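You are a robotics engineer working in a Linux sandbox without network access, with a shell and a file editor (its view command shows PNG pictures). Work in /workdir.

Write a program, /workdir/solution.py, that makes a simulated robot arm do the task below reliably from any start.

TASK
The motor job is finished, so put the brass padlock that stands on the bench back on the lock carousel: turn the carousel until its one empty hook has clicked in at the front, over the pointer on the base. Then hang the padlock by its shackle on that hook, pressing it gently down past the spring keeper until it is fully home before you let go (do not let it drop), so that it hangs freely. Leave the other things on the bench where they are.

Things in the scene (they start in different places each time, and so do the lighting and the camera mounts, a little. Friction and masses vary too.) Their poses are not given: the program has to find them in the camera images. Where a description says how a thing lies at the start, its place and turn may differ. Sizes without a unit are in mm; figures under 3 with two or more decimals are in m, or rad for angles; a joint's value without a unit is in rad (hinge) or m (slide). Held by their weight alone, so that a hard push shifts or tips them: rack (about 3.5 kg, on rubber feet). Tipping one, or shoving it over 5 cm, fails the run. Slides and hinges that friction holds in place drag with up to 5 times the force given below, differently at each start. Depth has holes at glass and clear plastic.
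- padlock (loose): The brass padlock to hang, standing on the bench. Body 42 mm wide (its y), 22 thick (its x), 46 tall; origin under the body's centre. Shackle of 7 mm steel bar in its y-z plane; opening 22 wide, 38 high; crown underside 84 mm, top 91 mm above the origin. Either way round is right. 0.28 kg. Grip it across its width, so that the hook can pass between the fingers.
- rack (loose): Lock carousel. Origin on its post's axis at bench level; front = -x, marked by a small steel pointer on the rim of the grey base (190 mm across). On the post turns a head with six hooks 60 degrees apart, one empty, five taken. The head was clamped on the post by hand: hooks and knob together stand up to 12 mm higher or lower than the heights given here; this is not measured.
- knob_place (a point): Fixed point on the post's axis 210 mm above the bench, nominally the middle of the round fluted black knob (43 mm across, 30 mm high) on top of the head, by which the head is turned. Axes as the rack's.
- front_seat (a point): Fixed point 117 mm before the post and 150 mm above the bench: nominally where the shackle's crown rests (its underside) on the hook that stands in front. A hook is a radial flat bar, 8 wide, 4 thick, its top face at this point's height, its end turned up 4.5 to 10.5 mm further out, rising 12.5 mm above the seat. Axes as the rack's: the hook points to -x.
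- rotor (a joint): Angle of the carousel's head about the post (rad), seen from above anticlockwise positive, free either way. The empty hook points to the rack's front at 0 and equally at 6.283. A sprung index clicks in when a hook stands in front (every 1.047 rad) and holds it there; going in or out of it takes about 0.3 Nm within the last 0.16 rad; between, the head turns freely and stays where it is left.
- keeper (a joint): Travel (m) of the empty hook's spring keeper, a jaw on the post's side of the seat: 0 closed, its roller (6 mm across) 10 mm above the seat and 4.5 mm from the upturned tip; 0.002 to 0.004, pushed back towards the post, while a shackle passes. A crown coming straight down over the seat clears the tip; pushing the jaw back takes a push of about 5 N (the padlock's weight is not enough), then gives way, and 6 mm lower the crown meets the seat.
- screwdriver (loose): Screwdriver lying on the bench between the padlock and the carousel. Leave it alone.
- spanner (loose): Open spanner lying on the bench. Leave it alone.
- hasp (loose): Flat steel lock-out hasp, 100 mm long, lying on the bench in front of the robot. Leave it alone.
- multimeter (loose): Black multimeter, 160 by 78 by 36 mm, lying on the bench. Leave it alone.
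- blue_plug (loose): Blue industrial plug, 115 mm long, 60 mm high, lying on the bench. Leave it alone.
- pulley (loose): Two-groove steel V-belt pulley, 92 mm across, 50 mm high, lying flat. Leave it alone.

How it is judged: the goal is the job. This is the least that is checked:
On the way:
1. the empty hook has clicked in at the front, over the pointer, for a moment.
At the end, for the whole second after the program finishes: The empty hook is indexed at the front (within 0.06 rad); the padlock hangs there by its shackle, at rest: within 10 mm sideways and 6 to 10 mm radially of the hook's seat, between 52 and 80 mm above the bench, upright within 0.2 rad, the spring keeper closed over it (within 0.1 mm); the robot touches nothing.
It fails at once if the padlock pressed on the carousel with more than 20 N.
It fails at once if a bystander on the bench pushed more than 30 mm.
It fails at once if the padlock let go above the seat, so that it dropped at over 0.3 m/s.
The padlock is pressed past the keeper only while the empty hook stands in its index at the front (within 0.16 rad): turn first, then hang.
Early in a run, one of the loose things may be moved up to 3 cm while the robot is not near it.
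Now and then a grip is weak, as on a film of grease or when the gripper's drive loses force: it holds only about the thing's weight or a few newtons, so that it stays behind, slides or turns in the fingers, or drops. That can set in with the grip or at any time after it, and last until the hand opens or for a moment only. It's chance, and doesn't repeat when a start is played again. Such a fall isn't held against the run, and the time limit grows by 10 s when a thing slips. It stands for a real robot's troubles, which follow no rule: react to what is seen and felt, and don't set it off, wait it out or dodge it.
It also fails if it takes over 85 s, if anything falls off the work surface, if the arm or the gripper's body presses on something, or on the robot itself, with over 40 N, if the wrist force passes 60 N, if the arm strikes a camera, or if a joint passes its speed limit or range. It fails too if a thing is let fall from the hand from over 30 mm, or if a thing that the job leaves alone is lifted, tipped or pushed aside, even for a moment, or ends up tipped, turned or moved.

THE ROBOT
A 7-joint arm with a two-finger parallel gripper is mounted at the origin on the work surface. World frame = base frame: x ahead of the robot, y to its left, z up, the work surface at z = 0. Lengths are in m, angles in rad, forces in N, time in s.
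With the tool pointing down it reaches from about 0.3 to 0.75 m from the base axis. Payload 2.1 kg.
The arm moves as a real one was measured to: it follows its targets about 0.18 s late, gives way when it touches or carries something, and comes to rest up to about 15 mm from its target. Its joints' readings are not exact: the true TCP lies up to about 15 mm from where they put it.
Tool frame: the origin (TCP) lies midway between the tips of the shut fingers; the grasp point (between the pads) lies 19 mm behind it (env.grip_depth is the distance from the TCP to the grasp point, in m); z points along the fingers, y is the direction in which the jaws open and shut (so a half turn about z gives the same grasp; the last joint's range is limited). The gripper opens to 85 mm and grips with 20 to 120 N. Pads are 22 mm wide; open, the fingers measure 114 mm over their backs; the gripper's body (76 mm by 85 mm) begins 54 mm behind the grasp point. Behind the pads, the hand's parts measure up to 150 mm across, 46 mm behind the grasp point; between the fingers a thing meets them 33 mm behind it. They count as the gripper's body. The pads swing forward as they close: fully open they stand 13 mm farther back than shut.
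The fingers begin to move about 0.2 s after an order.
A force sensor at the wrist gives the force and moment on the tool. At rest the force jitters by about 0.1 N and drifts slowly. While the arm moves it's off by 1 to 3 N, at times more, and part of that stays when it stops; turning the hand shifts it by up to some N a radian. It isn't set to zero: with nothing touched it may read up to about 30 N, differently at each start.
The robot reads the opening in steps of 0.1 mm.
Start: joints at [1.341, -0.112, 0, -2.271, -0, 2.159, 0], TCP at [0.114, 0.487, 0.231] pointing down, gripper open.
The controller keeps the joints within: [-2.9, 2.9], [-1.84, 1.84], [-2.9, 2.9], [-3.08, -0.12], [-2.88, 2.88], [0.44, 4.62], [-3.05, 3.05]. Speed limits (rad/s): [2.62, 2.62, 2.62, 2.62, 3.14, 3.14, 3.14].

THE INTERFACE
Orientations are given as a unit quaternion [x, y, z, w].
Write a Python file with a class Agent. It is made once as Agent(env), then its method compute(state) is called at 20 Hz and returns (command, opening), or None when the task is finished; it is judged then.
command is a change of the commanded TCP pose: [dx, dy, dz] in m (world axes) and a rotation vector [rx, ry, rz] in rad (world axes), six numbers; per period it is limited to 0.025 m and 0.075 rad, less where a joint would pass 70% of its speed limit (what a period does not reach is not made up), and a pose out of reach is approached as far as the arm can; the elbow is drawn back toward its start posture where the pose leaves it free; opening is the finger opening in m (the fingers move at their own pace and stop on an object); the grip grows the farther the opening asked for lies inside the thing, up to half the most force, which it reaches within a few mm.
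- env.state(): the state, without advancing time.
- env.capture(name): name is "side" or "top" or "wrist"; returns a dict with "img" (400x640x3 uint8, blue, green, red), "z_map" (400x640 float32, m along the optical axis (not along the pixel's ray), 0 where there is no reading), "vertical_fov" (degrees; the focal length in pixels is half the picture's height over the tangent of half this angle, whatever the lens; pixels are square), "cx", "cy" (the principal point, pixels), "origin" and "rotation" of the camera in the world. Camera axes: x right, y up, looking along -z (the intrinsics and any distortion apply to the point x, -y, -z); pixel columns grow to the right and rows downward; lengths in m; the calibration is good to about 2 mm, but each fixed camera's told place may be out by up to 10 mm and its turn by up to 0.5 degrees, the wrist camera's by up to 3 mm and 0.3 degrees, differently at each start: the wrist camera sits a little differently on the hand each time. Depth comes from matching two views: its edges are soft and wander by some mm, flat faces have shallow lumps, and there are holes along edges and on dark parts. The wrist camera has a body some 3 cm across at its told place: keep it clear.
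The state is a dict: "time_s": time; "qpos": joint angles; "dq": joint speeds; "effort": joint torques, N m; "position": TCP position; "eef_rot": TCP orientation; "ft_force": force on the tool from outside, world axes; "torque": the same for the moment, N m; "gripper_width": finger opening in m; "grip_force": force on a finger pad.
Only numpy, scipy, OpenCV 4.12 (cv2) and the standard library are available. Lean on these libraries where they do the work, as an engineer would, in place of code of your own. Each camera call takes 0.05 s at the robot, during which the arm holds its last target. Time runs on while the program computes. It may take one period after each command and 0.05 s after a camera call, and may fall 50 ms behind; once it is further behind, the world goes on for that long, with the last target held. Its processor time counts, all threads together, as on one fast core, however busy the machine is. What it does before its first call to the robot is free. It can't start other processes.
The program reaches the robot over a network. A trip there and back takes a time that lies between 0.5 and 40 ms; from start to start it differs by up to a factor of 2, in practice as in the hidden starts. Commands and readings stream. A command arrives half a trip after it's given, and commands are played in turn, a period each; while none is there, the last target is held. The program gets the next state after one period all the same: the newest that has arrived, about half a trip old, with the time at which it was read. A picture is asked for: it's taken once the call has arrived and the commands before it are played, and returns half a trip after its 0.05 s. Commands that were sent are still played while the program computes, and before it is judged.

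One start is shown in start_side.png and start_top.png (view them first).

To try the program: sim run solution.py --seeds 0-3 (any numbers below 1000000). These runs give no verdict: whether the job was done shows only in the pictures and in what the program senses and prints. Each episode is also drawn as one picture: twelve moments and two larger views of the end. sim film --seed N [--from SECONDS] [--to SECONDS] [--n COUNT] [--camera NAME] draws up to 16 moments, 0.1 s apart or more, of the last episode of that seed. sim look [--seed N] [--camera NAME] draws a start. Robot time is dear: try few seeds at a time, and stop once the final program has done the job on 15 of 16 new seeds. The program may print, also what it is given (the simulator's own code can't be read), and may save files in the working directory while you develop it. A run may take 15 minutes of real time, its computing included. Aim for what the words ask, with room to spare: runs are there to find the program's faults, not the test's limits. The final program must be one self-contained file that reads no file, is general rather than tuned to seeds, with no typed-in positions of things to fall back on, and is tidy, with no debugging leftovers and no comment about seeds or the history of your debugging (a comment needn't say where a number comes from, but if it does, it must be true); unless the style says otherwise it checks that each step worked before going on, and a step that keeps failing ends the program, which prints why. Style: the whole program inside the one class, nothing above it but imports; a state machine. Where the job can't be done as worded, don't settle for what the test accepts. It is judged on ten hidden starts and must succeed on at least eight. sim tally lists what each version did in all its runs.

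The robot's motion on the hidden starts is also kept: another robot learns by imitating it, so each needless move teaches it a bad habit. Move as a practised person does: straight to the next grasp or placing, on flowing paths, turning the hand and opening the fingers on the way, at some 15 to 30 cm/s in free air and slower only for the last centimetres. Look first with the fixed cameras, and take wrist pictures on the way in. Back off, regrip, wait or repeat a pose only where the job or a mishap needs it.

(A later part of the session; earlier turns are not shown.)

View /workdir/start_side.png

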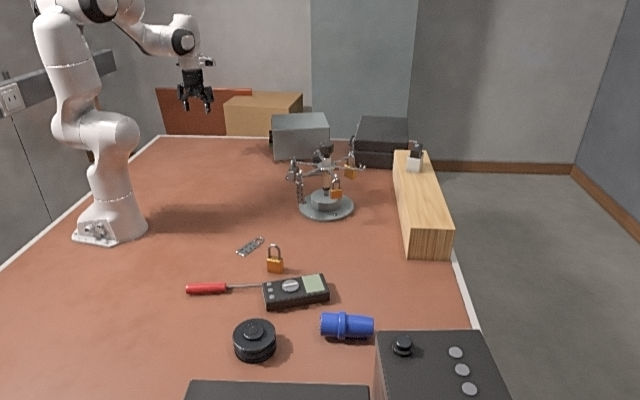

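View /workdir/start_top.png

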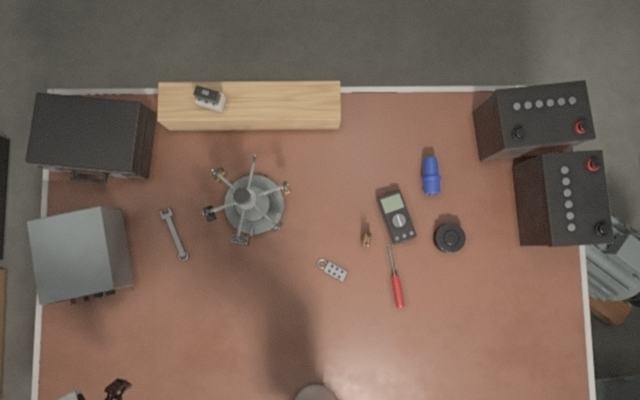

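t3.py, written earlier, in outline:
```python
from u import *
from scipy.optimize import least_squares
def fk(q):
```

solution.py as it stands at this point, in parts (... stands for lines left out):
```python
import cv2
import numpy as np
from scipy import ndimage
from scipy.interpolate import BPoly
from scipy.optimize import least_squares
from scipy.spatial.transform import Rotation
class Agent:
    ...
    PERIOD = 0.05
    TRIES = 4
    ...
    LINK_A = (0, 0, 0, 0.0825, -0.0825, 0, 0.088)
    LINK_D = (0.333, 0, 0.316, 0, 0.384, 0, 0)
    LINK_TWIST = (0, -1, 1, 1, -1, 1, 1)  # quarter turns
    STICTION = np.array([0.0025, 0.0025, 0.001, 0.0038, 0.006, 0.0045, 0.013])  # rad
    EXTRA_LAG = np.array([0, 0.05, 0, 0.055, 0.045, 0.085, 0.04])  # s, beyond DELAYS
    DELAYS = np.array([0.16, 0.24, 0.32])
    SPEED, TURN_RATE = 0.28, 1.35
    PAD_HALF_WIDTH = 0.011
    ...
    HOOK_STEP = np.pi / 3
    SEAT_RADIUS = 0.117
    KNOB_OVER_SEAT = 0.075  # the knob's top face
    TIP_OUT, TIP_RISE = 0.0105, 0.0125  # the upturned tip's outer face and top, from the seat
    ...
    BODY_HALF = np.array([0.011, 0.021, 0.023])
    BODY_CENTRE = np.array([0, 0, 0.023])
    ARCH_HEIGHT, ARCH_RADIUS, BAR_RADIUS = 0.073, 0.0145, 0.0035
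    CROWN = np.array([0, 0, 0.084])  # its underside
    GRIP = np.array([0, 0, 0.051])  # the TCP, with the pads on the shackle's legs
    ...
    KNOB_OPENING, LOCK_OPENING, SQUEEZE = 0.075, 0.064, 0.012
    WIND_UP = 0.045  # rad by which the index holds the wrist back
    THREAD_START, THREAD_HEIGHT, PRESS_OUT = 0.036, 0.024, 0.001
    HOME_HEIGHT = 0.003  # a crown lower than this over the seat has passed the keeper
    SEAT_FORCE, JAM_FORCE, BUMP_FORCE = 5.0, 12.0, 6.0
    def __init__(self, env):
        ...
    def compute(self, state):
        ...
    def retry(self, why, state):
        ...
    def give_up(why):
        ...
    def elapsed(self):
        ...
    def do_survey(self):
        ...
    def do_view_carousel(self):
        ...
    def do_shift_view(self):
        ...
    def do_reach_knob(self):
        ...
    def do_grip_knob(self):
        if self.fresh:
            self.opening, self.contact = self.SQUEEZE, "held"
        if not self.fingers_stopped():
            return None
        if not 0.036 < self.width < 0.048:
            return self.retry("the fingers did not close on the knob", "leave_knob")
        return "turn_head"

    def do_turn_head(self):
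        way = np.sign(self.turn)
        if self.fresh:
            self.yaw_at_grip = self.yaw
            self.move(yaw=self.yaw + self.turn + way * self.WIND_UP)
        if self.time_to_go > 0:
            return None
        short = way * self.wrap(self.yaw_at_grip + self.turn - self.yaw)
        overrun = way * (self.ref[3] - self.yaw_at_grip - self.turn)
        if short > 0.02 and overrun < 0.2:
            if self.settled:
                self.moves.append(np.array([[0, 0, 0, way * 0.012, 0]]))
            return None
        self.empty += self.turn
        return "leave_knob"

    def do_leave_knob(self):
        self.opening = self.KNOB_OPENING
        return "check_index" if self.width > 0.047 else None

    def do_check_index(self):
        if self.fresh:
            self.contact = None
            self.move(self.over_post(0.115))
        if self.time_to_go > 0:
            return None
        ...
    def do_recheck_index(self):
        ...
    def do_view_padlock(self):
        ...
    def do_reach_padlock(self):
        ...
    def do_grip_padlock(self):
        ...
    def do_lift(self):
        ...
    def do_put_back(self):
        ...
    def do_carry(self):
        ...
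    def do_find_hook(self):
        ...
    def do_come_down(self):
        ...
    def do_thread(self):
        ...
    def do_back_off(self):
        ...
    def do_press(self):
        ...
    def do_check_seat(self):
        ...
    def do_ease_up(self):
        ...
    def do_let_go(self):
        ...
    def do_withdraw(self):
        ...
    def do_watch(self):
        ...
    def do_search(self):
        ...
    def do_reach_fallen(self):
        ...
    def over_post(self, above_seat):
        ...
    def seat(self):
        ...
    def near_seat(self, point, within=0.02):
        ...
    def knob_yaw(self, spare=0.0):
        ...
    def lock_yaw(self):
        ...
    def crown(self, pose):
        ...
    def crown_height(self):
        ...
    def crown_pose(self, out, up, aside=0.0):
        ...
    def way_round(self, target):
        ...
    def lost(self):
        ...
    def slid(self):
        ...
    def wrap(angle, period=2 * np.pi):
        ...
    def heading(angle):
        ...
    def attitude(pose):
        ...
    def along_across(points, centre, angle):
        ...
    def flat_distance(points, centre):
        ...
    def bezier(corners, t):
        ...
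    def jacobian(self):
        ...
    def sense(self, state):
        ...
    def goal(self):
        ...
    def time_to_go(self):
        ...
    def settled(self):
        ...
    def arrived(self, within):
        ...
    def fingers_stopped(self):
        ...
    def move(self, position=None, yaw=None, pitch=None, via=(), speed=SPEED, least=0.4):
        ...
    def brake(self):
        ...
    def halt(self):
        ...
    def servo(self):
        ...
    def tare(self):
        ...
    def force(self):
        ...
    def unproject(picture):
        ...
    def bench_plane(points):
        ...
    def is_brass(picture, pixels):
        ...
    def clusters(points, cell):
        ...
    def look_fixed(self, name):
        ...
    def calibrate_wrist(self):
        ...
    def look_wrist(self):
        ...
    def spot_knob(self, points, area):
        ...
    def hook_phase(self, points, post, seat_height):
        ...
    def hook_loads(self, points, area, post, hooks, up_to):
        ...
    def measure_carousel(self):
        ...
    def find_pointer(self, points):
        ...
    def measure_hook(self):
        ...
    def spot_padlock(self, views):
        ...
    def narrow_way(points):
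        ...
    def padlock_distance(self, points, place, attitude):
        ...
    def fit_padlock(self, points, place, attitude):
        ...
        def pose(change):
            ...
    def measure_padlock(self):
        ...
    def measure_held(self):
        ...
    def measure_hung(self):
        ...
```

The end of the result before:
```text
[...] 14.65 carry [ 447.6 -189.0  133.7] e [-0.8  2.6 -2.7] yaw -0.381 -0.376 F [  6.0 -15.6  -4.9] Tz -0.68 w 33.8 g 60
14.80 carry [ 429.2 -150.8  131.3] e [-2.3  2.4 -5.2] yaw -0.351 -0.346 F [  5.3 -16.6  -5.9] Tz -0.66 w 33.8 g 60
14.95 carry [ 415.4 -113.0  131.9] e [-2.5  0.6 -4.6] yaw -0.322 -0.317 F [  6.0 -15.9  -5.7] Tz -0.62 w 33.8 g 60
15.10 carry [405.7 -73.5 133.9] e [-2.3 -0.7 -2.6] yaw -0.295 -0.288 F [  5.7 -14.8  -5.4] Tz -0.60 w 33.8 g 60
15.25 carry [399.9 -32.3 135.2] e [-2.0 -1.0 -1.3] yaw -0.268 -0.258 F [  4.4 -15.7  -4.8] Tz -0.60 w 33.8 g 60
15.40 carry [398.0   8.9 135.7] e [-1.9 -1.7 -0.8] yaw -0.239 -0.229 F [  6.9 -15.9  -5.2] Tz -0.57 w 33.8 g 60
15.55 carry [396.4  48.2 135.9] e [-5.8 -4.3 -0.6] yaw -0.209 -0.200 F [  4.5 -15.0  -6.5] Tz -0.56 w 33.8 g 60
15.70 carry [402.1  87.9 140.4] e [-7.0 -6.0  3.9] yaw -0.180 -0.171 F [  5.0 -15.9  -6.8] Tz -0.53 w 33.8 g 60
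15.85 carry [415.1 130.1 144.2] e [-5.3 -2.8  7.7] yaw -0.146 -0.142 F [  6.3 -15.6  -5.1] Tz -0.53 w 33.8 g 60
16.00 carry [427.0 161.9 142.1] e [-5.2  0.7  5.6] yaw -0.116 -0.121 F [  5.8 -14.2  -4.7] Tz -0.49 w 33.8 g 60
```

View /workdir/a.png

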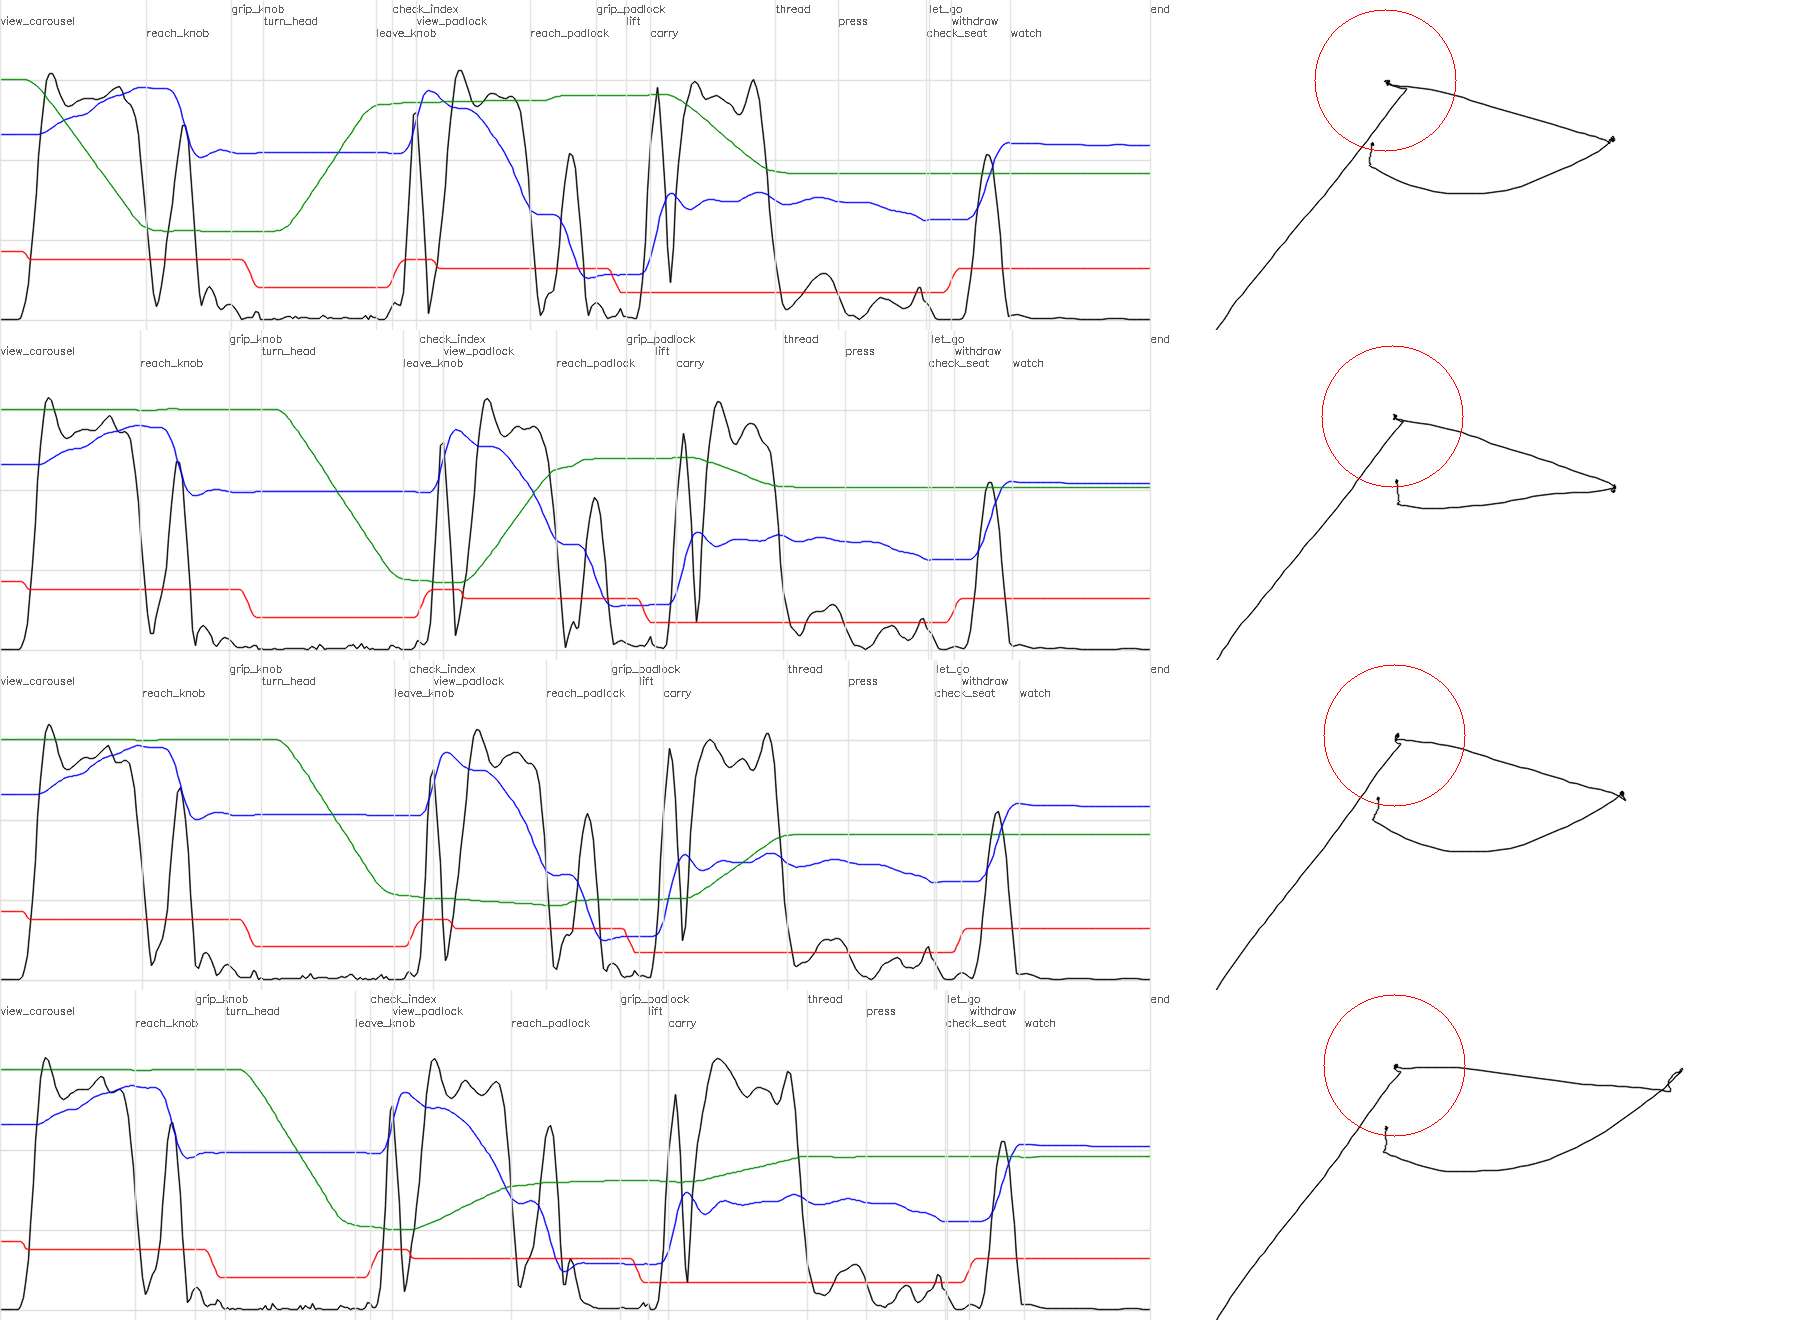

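```bash
cd /workdir; cat > t9.py <<'E'
from t3 import *
import sys
from scipy.ndimage import gaussian_filter1d as gf
from scipy.interpolate import CubicSpline
np.set_printoptions(precision=4,suppress=True,linewidth=200)
def prep(k):
  log,pics,V=L(f'd/r{k}.pkl');log=log[:-1]
  t=np.array([l['time_s'] for l in log]);Q=np.array([l['qpos'] for l in log])
  r=R.from_quat(log[0]['eef_rot']);QC=[]
  for l in log:
    r=R.from_rotvec(l['cmd'][0][3:])*r;q=l['qpos'].copy()
    for it in range(3):
        T,Z,O=fk(q);p=T[:3,3]+T[:3,2]*.2804
        if it==0: off=R.from_matrix(T[:3,:3]).inv()*R.from_quat(l['eef_rot'])
        J=np.vstack([np.cross(Z,p-O).T,Z.T]);q=q+np.linalg.pinv(J)@np.r_[l['sent']-p,(r*(R.from_matrix(T[:3,:3])*off).inv()).as_rotvec()]
    QC.append(q)
  tt=np.arange(.5,t[-2],.01);QC=np.array(QC)[:-1];tc=t[1:]-.05
  idx=np.clip(np.searchsorted(tc,tt,'right')-1,0,None);C=QC[idx]
  q=CubicSpline(t,Q)(tt);st=np.array([l['state'] for l in log])[idx]
  return tt,q,C,st
if __name__=='__main__':
 D=[prep(k) for k in sys.argv[1:]]
 for d in(4,7,10,13):
  print('delay',d)
  for i in(0,1,3,5,6):
    A=[];B=[]
    for n,(tt,q,C,st) in enumerate(D):
        S=np.zeros(len(tt))
        for j in range(1,len(tt)): S[j]=np.clip(S[j-1]+(q[j,i]-q[j-1,i])/.0004,-1,1)
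        v=gf(q,4,0,1)*100;a=np.gradient(v,axis=0)*100;e=gf(np.roll(C,d,0)-q,4,0)[:,i]
        m=np.isin(st,['view_carousel','reach_knob','view_padlock','reach_padlock','carry','thread','lift']);m[:30]=0
        held=np.isin(st,['carry','thread','lift'])
        X=np.c_[v[:,i],gf(S,4),a[:,[1,3,5] if i in(1,3,5) else [i]],held,np.eye(len(D))[n]+0*v[:,:1]]
        A.append(X[m]);B.append(e[m])
    A=np.vstack(A);B=np.concatenate(B);w=np.linalg.lstsq(A,B,rcond=None)[0];print(i+1,w,(B-A@w).std().round(4))
E
python3 t9.py 0.464 5.615 14.004 2.704
```

```text
delay 4
1 [ 0.153  -0.0139  0.0218  0.0061 -0.0108  0.0015  0.0015 -0.0035] 0.0131
2 [ 0.2602  0.0124  0.0067  0.0255  0.0275  0.0008 -0.005  -0.0053 -0.0044 -0.001 ] 0.0167
4 [ 0.2651  0.0146  0.0007  0.0219 -0.0025 -0.0028  0.0051  0.0046  0.0021  0.0037] 0.0143
6 [ 0.2252  0.0098 -0.0067  0.0061  0.0281 -0.0006 -0.0017 -0.0015  0.0003 -0.0015] 0.0149
7 [ 0.1979  0.019   0.0117  0.0115 -0.0151 -0.0157 -0.0207 -0.0181] 0.0151
delay 7
1 [ 0.1274 -0.0135  0.019   0.0043 -0.0095  0.0028  0.0028 -0.0022] 0.0131
2 [ 0.2361  0.0121  0.008   0.0166  0.0202  0.0017 -0.0055 -0.0058 -0.0048 -0.0015] 0.0148
4 [ 0.2389  0.0147  0.0014  0.0149 -0.0028 -0.0026  0.0049  0.0045  0.002   0.0036] 0.0126
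6 [ 0.2039  0.0098 -0.004   0.0036  0.0202  0.0004 -0.0023 -0.0022 -0.0003 -0.0022] 0.0137
7 [ 0.1687  0.02    0.0066  0.0096 -0.0147 -0.0146 -0.019  -0.0169] 0.0145
delay 10
1 [ 0.1011 -0.013   0.0166  0.0026 -0.0083  0.0039  0.004  -0.001 ] 0.0131
2 [ 0.2103  0.0119  0.0085  0.0088  0.0138  0.0022 -0.0058 -0.006  -0.0051 -0.0017] 0.0133
4 [ 0.2115  0.0148  0.002   0.0082 -0.0034 -0.0025  0.0048  0.0044  0.0018  0.0035] 0.0116
6 [ 0.1797  0.0098 -0.0018  0.0018  0.0131  0.0012 -0.0028 -0.0027 -0.0008 -0.0027] 0.013
7 [ 0.1389  0.0209  0.002   0.0081 -0.0144 -0.0137 -0.0175 -0.0159] 0.0141
delay 13
1 [ 0.0743 -0.0126  0.0148  0.0011 -0.0073  0.005   0.005   0.0001] 0.0132
2 [ 0.1829  0.0118  0.0083  0.0023  0.0084  0.0025 -0.0059 -0.0062 -0.0053 -0.0019] 0.0122
4 [ 0.1828  0.0148  0.0025  0.0021 -0.004  -0.0026  0.0047  0.0044  0.0018  0.0035] 0.0111
6 [ 0.1529  0.0099 -0.0004  0.0007  0.0071  0.0017 -0.0031 -0.003  -0.0011 -0.003 ] 0.0126
7 [ 0.1086  0.0218 -0.0019  0.0069 -0.014  -0.013  -0.0162 -0.0151] 0.0137
```

```bash
cd /workdir; cat > t10.py <<'E'
from t9 import *
tt,q,C,st=prep('14.004')
im=np.full((1200,1800,3),255,'u1')
v=gf(q,3,0,1)*100;e=np.roll(C,10,0)-q
for n,i in enumerate((0,1,3,5)):
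    for y,c in((e[:,i],(0,0,255)),(v[:,i]*.17,(0,0,0)),(0*tt,(200,200,200))):
        cv2.polylines(im,[np.c_[tt*90,150+300*n-y*1000].astype(np.int32)],False,c,1,cv2.LINE_AA)
cv2.imwrite('a.png',im)
E
python3 t10.py
```

View /workdir/a.png

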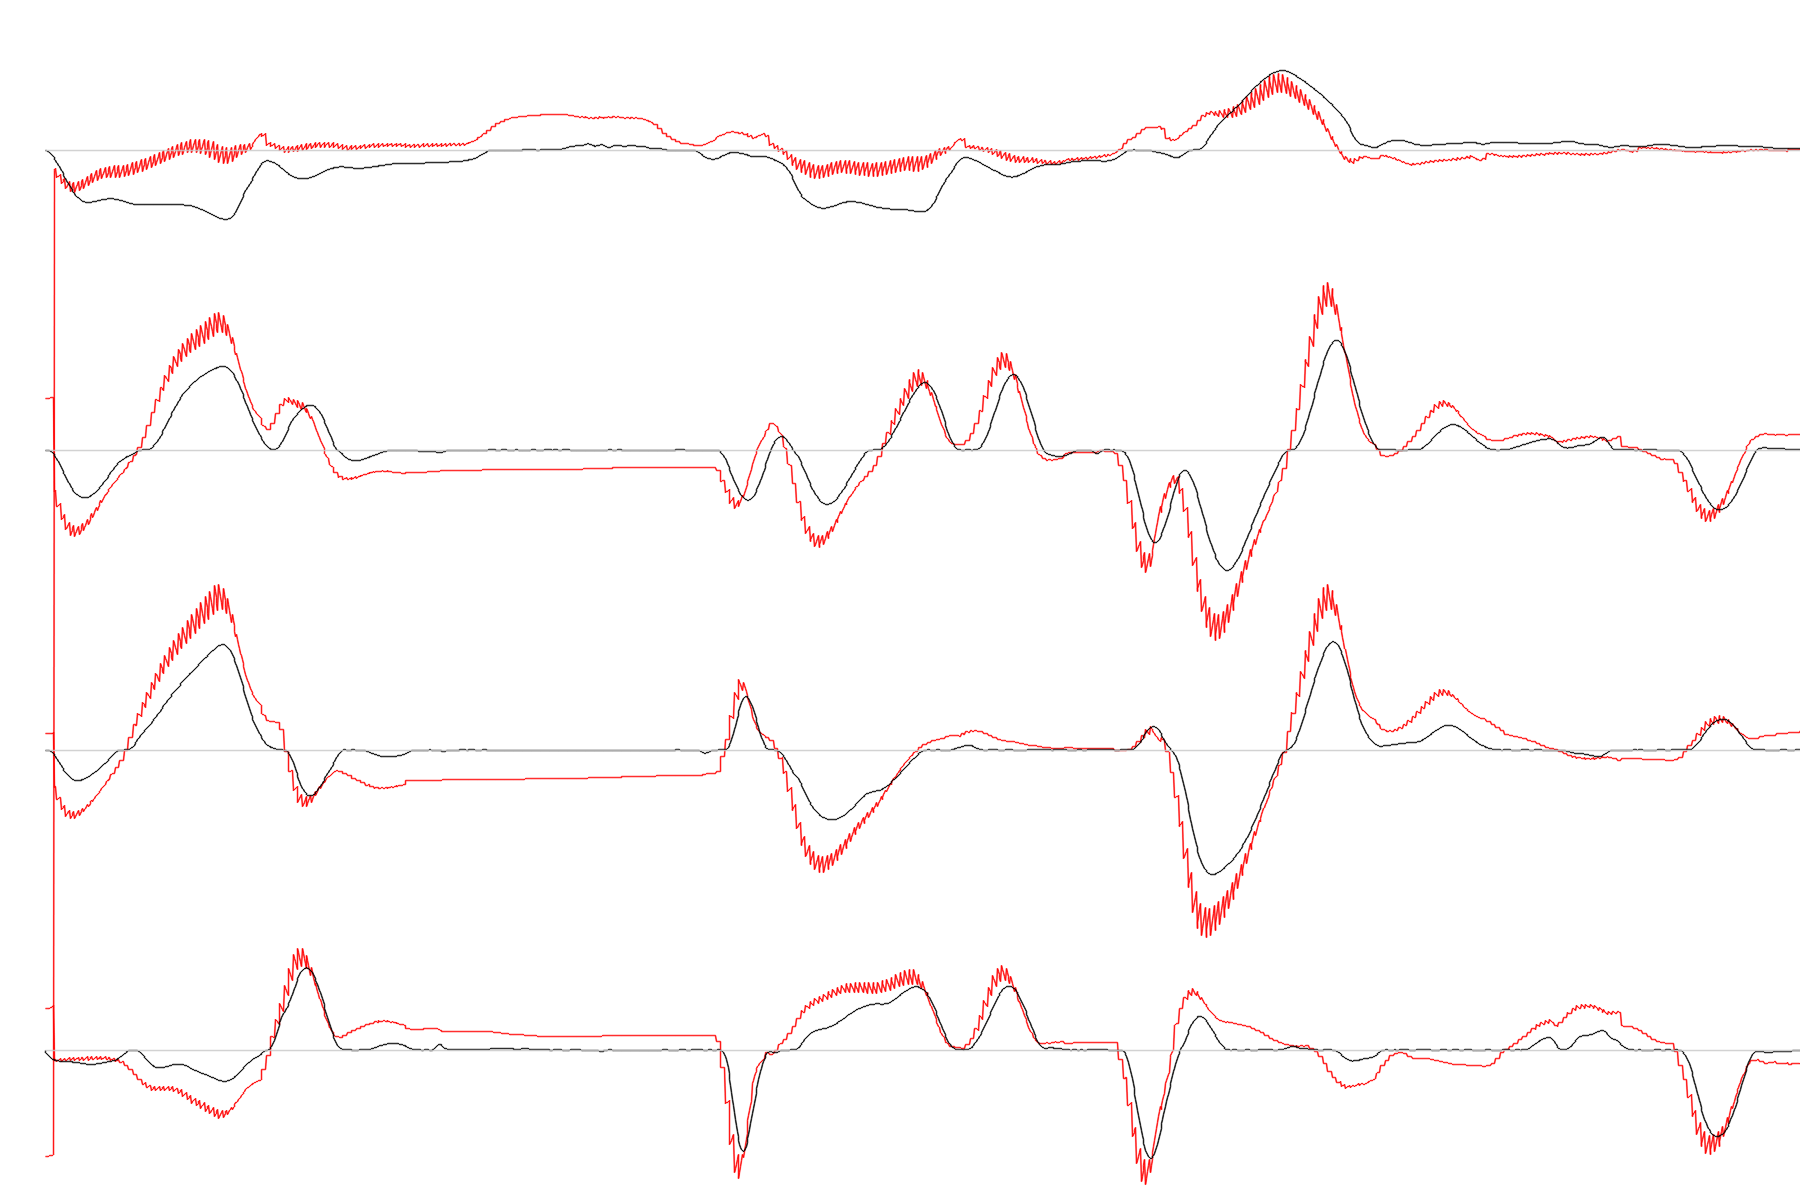

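```bash
cd /workdir; cat > t11.py <<'E'
from t9 import *
Kq=np.diag([40,30,50,25,35,25,10.]);Dq=np.diag([4,6,5,5,3,2,1.])
def data(k):
  log,pics,V=L(f'd/r{k}.pkl');log=log[:-1]
  t=np.array([l['time_s'] for l in log]);Q=np.array([l['qpos'] for l in log])
  r=R.from_quat(log[0]['eef_rot']);rs=[]
  for l in log: r=R.from_rotvec(l['cmd'][0][3:])*r;rs.append(r.as_euler('ZYX'))
  tt=np.arange(.5,t[-2],.01);idx=np.clip(np.searchsorted(t[1:]-.05,tt,'right')-1,0,None)
  C=np.c_[[l['sent'] for l in log],np.unwrap(rs,axis=0)][idx]
  X=CubicSpline(t,np.c_[[l['position'] for l in log],np.unwrap([R.from_quat(l['eef_rot']).as_euler('ZYX') for l in log],axis=0)])(tt)
  q=CubicSpline(t,Q)(tt);st=np.array([l['state'] for l in log])[idx];S=np.zeros_like(q)
  for j in range(1,len(tt)): S[j]=np.clip(S[j-1]+(q[j]-q[j-1])/.0004,-1,1)
  v=gf(q,3,0,1)*100;a=np.gradient(v,axis=0)*100;S=gf(S,3,0)
  m=np.isin(st,['view_carousel','reach_knob','view_padlock','reach_padlock','carry','thread','lift','withdraw']);m[:30]=0
  I=np.nonzero(m)[0][::5];return C,X,q,v,a,S,st,I
def geom(q):
    T,Z,O=fk(q);p=T[:3,3]+T[:3,2]*.2804;fl=T[:3,3]+T[:3,2]*.107
    Jf=lambda p,n=7:np.vstack([np.cross(Z,p-O).T,Z.T])*(np.arange(7)<n)
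    M=[Jf(O[3],3)[:3],Jf(O[5],5)[:3],Jf(fl)[:3]]
    return Jf(p),Jf(fl),[m.T@m for m in M]
W=np.array([1,1,1,.3,.3,.3])
def fit(D,G,d,kx,kr,tcp,show=False):
    A=[];B=[]
    for n,((C,X,q,v,a,S,st,I),g) in enumerate(zip(D,G)):
        c=gf(np.roll(C,d,0),3,0)[I];x=gf(X,3,0)[I]
        E=np.c_[c[:,:3]-x[:,:3],(R.from_euler('ZYX',c[:,3:])*R.from_euler('ZYX',x[:,3:]).inv()).as_rotvec()]
        for i,(J,Jf,M),e in zip(I,g,E):
            Jk=J if tcp else Jf
            H=W[:,None]*J@np.linalg.inv(Kq+Jk.T@np.diag([kx]*3+[kr]*3)@Jk)
            b=np.zeros((len(D),6,7));b[n]=H
            A.append(np.c_[H@Dq@v[i],H@Jk[:3].T@Jk[:3]@v[i],H@Jk[3:].T@Jk[3:]@v[i],H@J[2]*(st[i] in('carry','thread','lift')),np.array([H@m@a[i] for m in M]).T,H@a[i],H*S[i],np.hstack(b)]);B.append(W*e)
    A=np.vstack(A);B=np.concatenate(B);w=np.linalg.lstsq(A,B,rcond=None)[0];r=(B-A@w).reshape(-1,6)
    print(d,kx,kr,tcp,r.std(0),w[:8])
    if show: print(w[8:].reshape(-1,7))
if __name__=='__main__':
  D=[data(k) for k in sys.argv[1:]];G=[[geom(d[2][i]) for i in d[-1]] for d in D]
  for d in(4,7,10,13): fit(D,G,d,400,15,0,d==10)
  for kx,kr,tcp in((400,15,1),(750,15,0),(200,15,0),(400,30,0),(400,5,0),(0,0,0)): fit(D,G,10,kx,kr,tcp)
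E
python3 t11.py 0.464 5.615 14.004 2.704
```

```text
4 400 15 0 [0.0034 0.0032 0.0042 0.003  0.0023 0.0035] [ 1.8425 52.8262  3.2367  2.1519  7.036   4.0898  5.253   0.221 ]
7 400 15 0 [0.0028 0.0026 0.0029 0.0026 0.002  0.0031] [ 1.6578 46.1303  2.7512  2.0881  6.513   3.9715  3.7899  0.1305]
10 400 15 0 [0.0024 0.0022 0.0021 0.0023 0.0017 0.0028] [ 1.4653 38.6511  2.2561  2.0422  5.7547  3.7705  2.4948  0.0453]
[[ 0.8676  0.59    0.039   0.8932  0.7547  0.3282  0.3879]
 [-0.4678 -0.2059  0.6593  0.0177  0.2451  0.0701 -0.3123]
 [-0.1821 -0.2669  0.017  -0.0017  0.1756  0.0383 -0.2403]
 [ 0.5107 -0.2095 -0.5441 -0.1501  0.198   0.1052 -0.2725]
 [ 0.2421  0.0126 -0.3808 -0.2378  0.2652  0.0912 -0.2842]]
13 400 15 0 [0.0021 0.002  0.0017 0.0021 0.0015 0.0026] [ 1.2644 30.4476  1.7523  2.0091  4.8182  3.4568  1.4248 -0.0306]
10 400 15 1 [0.003  0.0027 0.0022 0.0026 0.0022 0.003 ] [ 1.332  46.8616  2.3796  2.018   5.4327  2.1861  3.7726  0.0572]
10 750 15 0 [0.0025 0.0023 0.0021 0.0024 0.0018 0.0027] [ 1.6072 86.2622  2.1533  3.4891  7.4753  4.7367  5.7028  0.038 ]
10 200 15 0 [0.0025 0.0024 0.0021 0.0024 0.0022 0.0029] [ 1.3195 14.8421  2.3642  1.234   4.9734  2.3565  1.1669  0.0604]
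10 400 30 0 [0.0024 0.0024 0.0021 0.0023 0.0018 0.0029] [ 1.4366 36.2811  4.524   2.3106  5.8349  2.7839  3.5259  0.0313]
10 400 5 0 [0.0025 0.0022 0.0021 0.0025 0.0018 0.0029] [ 1.4439 41.2203  0.7911  1.7395  5.6194  4.7373  1.594   0.0448]
10 0 0 0 [0.0045 0.0046 0.003  0.0027 0.004  0.004 ] [ 1.1984 -5.9979  0.135   0.2054  0.9741  0.859  -0.3316  0.0642]
```

```bash
cd /workdir; cat > armsim.py <<'E'
from t11 import *
P0=dict(d=.12,dq=1.3,dx=33,dr=1.9,m=[5,3.5,1.8],arm=.03,f=[.8,.6,.4,.9,.7,.33,.38],kx=400,kr=15)
Q0=np.array([1.341,-.112,0,-2.271,0,2.159,0])
def pose(q):
    T,Z,O=fk(q);return T[:3,3]+T[:3,2]*.2804,R.from_matrix(T[:3,:3])
OFF=pose(Q0)[1].inv()*R.from_quat([.78354,.62134,0,0])
class Arm:
    def __init__(s,P,b=np.zeros(7),null=.03):
        s.P=P;s.q=Q0.copy();s.v=np.zeros(7);s.qc=Q0.copy();s.t=0;s.buf=[(-1,Q0.copy()),(0,Q0.copy())];s.b=b;s.p,r=pose(Q0);s.r=r*OFF;s.load=0;s.null=null
    def state(s):
        p,r=pose(s.q);return dict(time_s=s.t,qpos=s.q.copy(),position=p,eef_rot=(r*OFF).as_quat(),ft_force=np.zeros(3),gripper_width=.085)
    def step(s,c,T=.05):
        P=s.P;s.p=s.p+c[:3];s.r=R.from_rotvec(c[3:])*s.r;old=s.qc.copy()
        for it in range(2):
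            J=geom(s.qc)[0];p,r=pose(s.qc);Ji=np.linalg.pinv(J)
            s.qc=s.qc+Ji@np.r_[s.p-p,(s.r*(r*OFF).inv()).as_rotvec()]+(it==0)*s.null*(np.eye(7)-Ji@J)@(Q0-s.qc)
        s.buf=s.buf[-12:]+[(s.t+1e-6,old),(s.t+.05,s.qc.copy())];s.run(T)
    def run(s,T):
        P=s.P;J,Jf,M=geom(s.q);K=Kq+Jf.T@np.diag([P['kx']]*3+[P['kr']]*3)@Jf;D=P['dq']*Dq+Jf.T@np.diag([P['dx']]*3+[P['dr']]*3)@Jf
        M=sum(a*b for a,b in zip(P['m'],M))+P['arm']*np.eye(7);n=int(round(T/.0125));h=T/max(n,1);A=M+h*D+h*h*K;f=np.array(P['f'])*h
        tb=[b[0] for b in s.buf];qb=np.array([b[1] for b in s.buf]).T
        for i in range(n):
            s.t+=h;qc=np.array([np.interp(s.t-P['d']+.025,tb,x) for x in qb])
            rhs=M@s.v+h*(K@(qc-s.q)-s.b-J[2]*s.load);v=s.v.copy()
            for it in range(6):
                for j in range(7):
                    u=rhs[j]-A[j]@v+A[j,j]*v[j];v[j]=np.sign(u)*max(abs(u)-f[j],0)/A[j,j]
            s.v=v;s.q=s.q+h*v
def replay(k,P,b,null=.03):
    log=L(f'd/r{k}.pkl')[0][:-1];a=Arm(P,b,null);a.t=log[1]['time_s']-.05;E=[]
    for l,n in zip(log[:-1],log[1:]):
        if l['state']=='press':break
        gap=n['time_s']-.05-a.t
        if gap>.01:a.run(gap)
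        a.load=2.4*(l['state'] in('lift','carry','thread'));a.step(l['cmd'][0]);st=a.state()
        ok=l['state'] not in('grip_knob','turn_head','leave_knob','check_index')
        E.append(ok*np.r_[st['position']-n['position'],.2*(R.from_quat(st['eef_rot'])*R.from_quat(n['eef_rot']).inv()).as_rotvec()])
    return np.array(E)
def unpack(x): return dict(d=x[0],dq=x[1],dx=x[2]*30,dr=x[3],m=x[4:7],arm=x[7]*.1,f=x[8:15],kx=x[15]*400,kr=x[16]*15),x[17:24],x[24]*.1
def res(x): return np.concatenate([replay(k,*unpack(x)).ravel() for k in('14.004','5.615','0.464')])*1e3
if __name__=='__main__':
    from multiprocessing import Pool
    x=np.r_[.12,1.3,1.1,1.9,5,3.5,1.8,.3,P0['f'],1,1,0,-.2,0,-.05,.2,.08,-.27,.3];sc=np.r_[.03,np.maximum(abs(x[1:17]),.3)*.4,[.2]*8]
    with Pool(4) as p:
      for it in range(6):
        rs=p.map(res,[x]+[x+.1*sc*e for e in np.eye(len(x))]);J=(np.array(rs[1:])-rs[0]).T/.1
        print(it,rs[0].reshape(-1,6).std(0),x,flush=True)
        x=x-sc*np.linalg.solve(J.T@J+30*np.eye(len(x)),J.T@rs[0]);x[:17]=np.maximum(x[:17],.02)
    np.save('x.npy',x)
E
time OMP_NUM_THREADS=1 OPENBLAS_NUM_THREADS=1 python3 armsim.py
```

```text
0 [1.5626 2.8344 1.2202 2.658  1.2538 1.3791] [ 0.12  1.3   1.1   1.9   5.    3.5   1.8   0.3   0.8   0.6   0.4   0.9   0.7   0.33  0.38  1.    1.    0.   -0.2   0.   -0.05  0.2   0.08 -0.27  0.3 ]
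1 [1.3146 1.8407 1.3466 1.8602 0.9836 1.304 ] [ 0.133   1.2084  1.0641  3.1401  2.5892  4.5814  1.3451  0.1912  0.2516  0.6509  0.5596  1.203   1.1517  0.3817  0.5805  1.1565  1.732  -0.2701 -0.1146  0.0647  0.0247 -0.0107  0.0035 -0.3311
  0.4266]
2 [1.3226 1.7189 1.3705 1.7346 1.0084 1.3082] [ 0.1344  1.1692  1.0902  3.5339  2.222   5.4753  0.9875  0.1012  0.1267  0.7297  0.5822  1.301   1.3632  0.4103  0.6903  1.2211  2.0063 -0.3074 -0.0992  0.0953  0.0099 -0.0931 -0.0007 -0.3494
  0.537 ]
3 [1.3224 1.6995 1.3743 1.7148 1.0142 1.3087] [ 0.1322  1.1758  1.1857  3.8555  2.2346  6.372   0.7772  0.0272  0.1267  0.7816  0.6173  1.3609  1.4284  0.4315  0.744   1.2806  2.1547 -0.2969 -0.1181  0.1063  0.0124 -0.1286  0.0083 -0.3612
  0.5447]
4 [1.3245 1.6878 1.3795 1.7015 1.0211 1.3171] [ 0.1328  1.1677  1.2002  4.0159  2.116   6.8107  0.5302  0.02    0.1227  0.8044  0.6354  1.3828  1.447   0.4419  0.7724  1.3011  2.2509 -0.2831 -0.133   0.1203  0.0159 -0.1443  0.0151 -0.3705
  0.5418]
5 [1.3241 1.6816 1.3828 1.6963 1.0263 1.3204] [ 0.1325  1.1675  1.2254  4.1254  2.069   7.1584  0.369   0.02    0.1184  0.8197  0.6436  1.3968  1.4575  0.448   0.7879  1.3184  2.3052 -0.2763 -0.1429  0.1296  0.0198 -0.1527  0.0199 -0.3763
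  0.5357]

real	1m22.143s
user	4m24.861s
sys	0m12.931s
```

```bash
cd /workdir; cat > tune.py <<'E'
from armsim import *
from solution import Agent
from multiprocessing import Pool
X=np.load('x.npy')
class A(Agent):
    def move(self, position=None, yaw=None, pitch=None, via=(), speed=.28, least=0.5):
        goal = self.goal
        path = self.bezier([goal[:3], *via, goal[:3] if position is None else position], np.linspace(0, 1, 60))
        length = np.r_[0, np.cumsum(np.linalg.norm(np.diff(path, axis=0), axis=1) + 1e-9)]
        turn = np.array([0 if yaw is None else yaw - goal[3], 0 if pitch is None else pitch - goal[4]])
        cruise = max(length[-1] / speed, np.linalg.norm(turn) / self.TURN_RATE)
        duration = max(cruise + np.clip(cruise, 0.25, .6), least);ramp=min(.6,duration/2)
        t = np.arange(self.PERIOD / 2, duration, self.PERIOD)
        pace = 1 - np.cos(np.pi * np.minimum(np.minimum(t, duration - t) / ramp, 1))
        done = np.r_[0, np.cumsum(pace)] / pace.sum()
        places = [np.interp(done * length[-1], length, axis) for axis in path.T]
        self.moves.append(np.diff(np.c_[np.transpose(places), np.outer(done, turn)], axis=0))
    def servo(self):
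        c=self.c;before = self.ref
        if self.moves:
            self.ref = self.ref + sum(steps[0] for steps in self.moves)
            self.moves = [steps[1:] for steps in self.moves if len(steps) > 1]
        J = self.jacobian()
        step = np.r_[(self.ref - before)[:3], (self.attitude(self.ref) * self.attitude(before).inv()).as_rotvec()]
        js = np.linalg.pinv(J) @ step
        self.joint_way = np.clip(self.joint_way + js / c['w'], -1, 1)
        error = np.r_[self.expected[:3] - self.tcp, (self.attitude(self.expected) * self.hand.inv()).as_rotvec()]
        lead = np.linalg.norm((self.ref - self.expected) * [1, 1, 1, 0.1, 0.3])
        bound = np.repeat([0.015, 0.05], 3)
        self.trim = np.clip(self.trim + c['ki'] * self.PERIOD * error / (1 + (lead / c['fade']) ** 2), -bound, bound)
        Jf=geom(self.joints)[1];Ki=np.linalg.inv(Kq+Jf.T@np.diag([500]*3+[30]*3)@Jf)
        acc=(step-getattr(self,'ls',step))/.05**2;self.ls=step
        extra = self.trim + c['kp'] * np.clip(error, -bound, bound) + J @ (c['fd']*self.STICTION * self.joint_way+c['fk']*Ki@(np.array([.5,.75,.5,1.2,1.2,.42,.7])*self.joint_way))
        extra[2]+=c['az']*acc[2]+c['vz']*step[2]/.05+c['ld']*(self.load>0)
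        shift = self.ref[:3] + extra[:3] - self.sent_position
        turn = (Rotation.from_rotvec(extra[3:]) * self.attitude(self.ref) * self.sent_attitude.inv()).as_rotvec()
        self.sent_position = self.sent_position + shift
        self.sent_attitude = Rotation.from_rotvec(turn) * self.sent_attitude
        return np.r_[shift, turn]
Rotation=R
def run(c):
    out=[]
    for post,lock,y0,y1 in(([.58,.15],[.48,-.26],1.34,-1.1),([.5,.24],[.62,-.3],-1.3,.3)):
        P,b,nu=unpack(X);arm=Arm(P,b,nu);a=A(None);a.c=c;a.load=0;a.DELAYS=c['dl']+c['sp']*np.array([-1,0,1]);a.sense(arm.state());tr=[]
        def go(ttg=0,extra=0):
            while a.time_to_go>ttg+1e-6 or extra>0:
                if a.time_to_go<=ttg+1e-6: extra-=1
                arm.load=a.load;arm.step(a.servo());a.sense(arm.state());tr.append(np.r_[a.tcp-a.expected[:3],a.tcp-a.goal[:3]])
        def pic(): arm.run(.08)
        def fin(n,m=8):
            go(0,m);T=np.array(tr[-n:]);out.append([np.linalg.norm(T[-1,3:5]),abs(T[-1,5]),-min(T[:,5].min(),0),np.linalg.norm(T[:,:2],axis=1).max(),abs(T[:,2]).max()])
        a.move(np.r_[post,.29],y0);go(.3);pic();a.move(np.r_[post,.29]+[.008,.006,0],speed=.12);a.move(np.r_[post,.2]+[.008,.006,0],speed=.18,least=.9);fin(16)
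        a.move(a.goal[:3]+[0,0,.06],speed=.2);go(.3);a.move(np.r_[lock,.135],y1,via=[np.r_[lock,.26]+[0,.13,0]]);go(.3);pic();a.move(np.r_[lock,.135]+[-.008,.006,0],speed=.12);a.move(np.r_[lock,.055]+[-.008,.006,0],speed=.18,least=.9);fin(16)
        go(0,10);a.load=2.6;a.move(a.goal[:3]+[0,0,.085],speed=.2);go(.5);s=np.r_[post,.14]-[.117,0,0]
        a.move(s-[.036,0,0],0,via=[s+[-.05,-.3,0],s+[-.08,-.08,0]]);fin(8,4);out[-1][2]=0;pic();a.move(s,speed=.055);fin(14,3);out[-1][2]=0;pic();a.move(s-[0,0,.014],speed=.025);fin(10,3)
    return np.array(out).reshape(2,5,5).mean(0)*1e3
def cost(c): return (run(c)**2*[2,.5,1,.7,.3]).mean()**.5
base=dict(w=.002,ki=2.,fade=.03,kp=0,fd=0,fk=.9,az=0,vz=0,ld=0,dl=.29,sp=.08)
st=dict(w=.0015,ki=.6,fade=.015,kp=.2,fd=.4,fk=.25,az=.005,vz=.02,ld=.002,dl=.02,sp=.03)
if __name__=='__main__':
  np.set_printoptions(precision=1)
  for c in(dict(base,fd=1,fk=0),base): print(cost(c));print(run(c))
  with Pool(4) as p:
    c=base;b=cost(c)
    for it in range(3):
        for k in st:
            cs=[dict(c,**{k:max(c[k]+m*st[k],1e-4) if k in('w','fade') else c[k]+m*st[k]}) for m in(-1,-.5,.5,1)];r=p.map(cost,cs)
            if min(r)<b*.985:b=min(r);c=cs[np.argmin(r)]
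        print(b,c,flush=True)
  print(run(c))
E
time OMP_NUM_THREADS=1 OPENBLAS_NUM_THREADS=1 python3 tune.py
```

```text
3.440753846126274
[[4.  1.2 0.9 5.7 4.7]
 [3.6 0.1 1.6 7.4 3.6]
 [5.7 1.7 0.  9.7 5.1]
 [1.  0.8 0.  2.7 0.9]
 [2.2 0.9 0.  2.2 0.7]]
2.7613064969899708
[[2.3 0.1 2.4 5.3 6.8]
 [2.2 0.3 1.4 6.5 3.3]
 [4.4 0.5 0.  7.9 3.7]
 [0.7 0.4 0.  2.9 1.3]
 [0.6 0.1 0.  1.4 0.5]]
1.7530371703694054 {'w': 0.002, 'ki': 1.4, 'fade': 0.015, 'kp': 0.2, 'fd': -0.2, 'fk': 0.9, 'az': 0.0025, 'vz': 0, 'ld': 0, 'dl': 0.27999999999999997, 'sp': 0.05}
1.4922892552414473 {'w': 0.002, 'ki': 0.7999999999999999, 'fade': 0.015, 'kp': 0.4, 'fd': -0.2, 'fk': 0.9, 'az': 0.0025, 'vz': 0, 'ld': 0, 'dl': 0.27999999999999997, 'sp': 0.05}
1.378500850925279 {'w': 0.002, 'ki': 0.7999999999999999, 'fade': 0.015, 'kp': 0.6000000000000001, 'fd': -0.2, 'fk': 0.9, 'az': 0.0025, 'vz': 0, 'ld': 0, 'dl': 0.27999999999999997, 'sp': 0.05}
[[1.  1.  1.3 1.9 2.7]
 [1.6 1.4 1.5 2.5 1.8]
 [1.2 2.1 0.  4.3 2.6]
 [1.  0.5 0.  1.7 0.7]
 [0.4 0.3 0.  0.6 0.6]]

real	1m19.296s
user	3m51.031s
sys	0m0.147s
```

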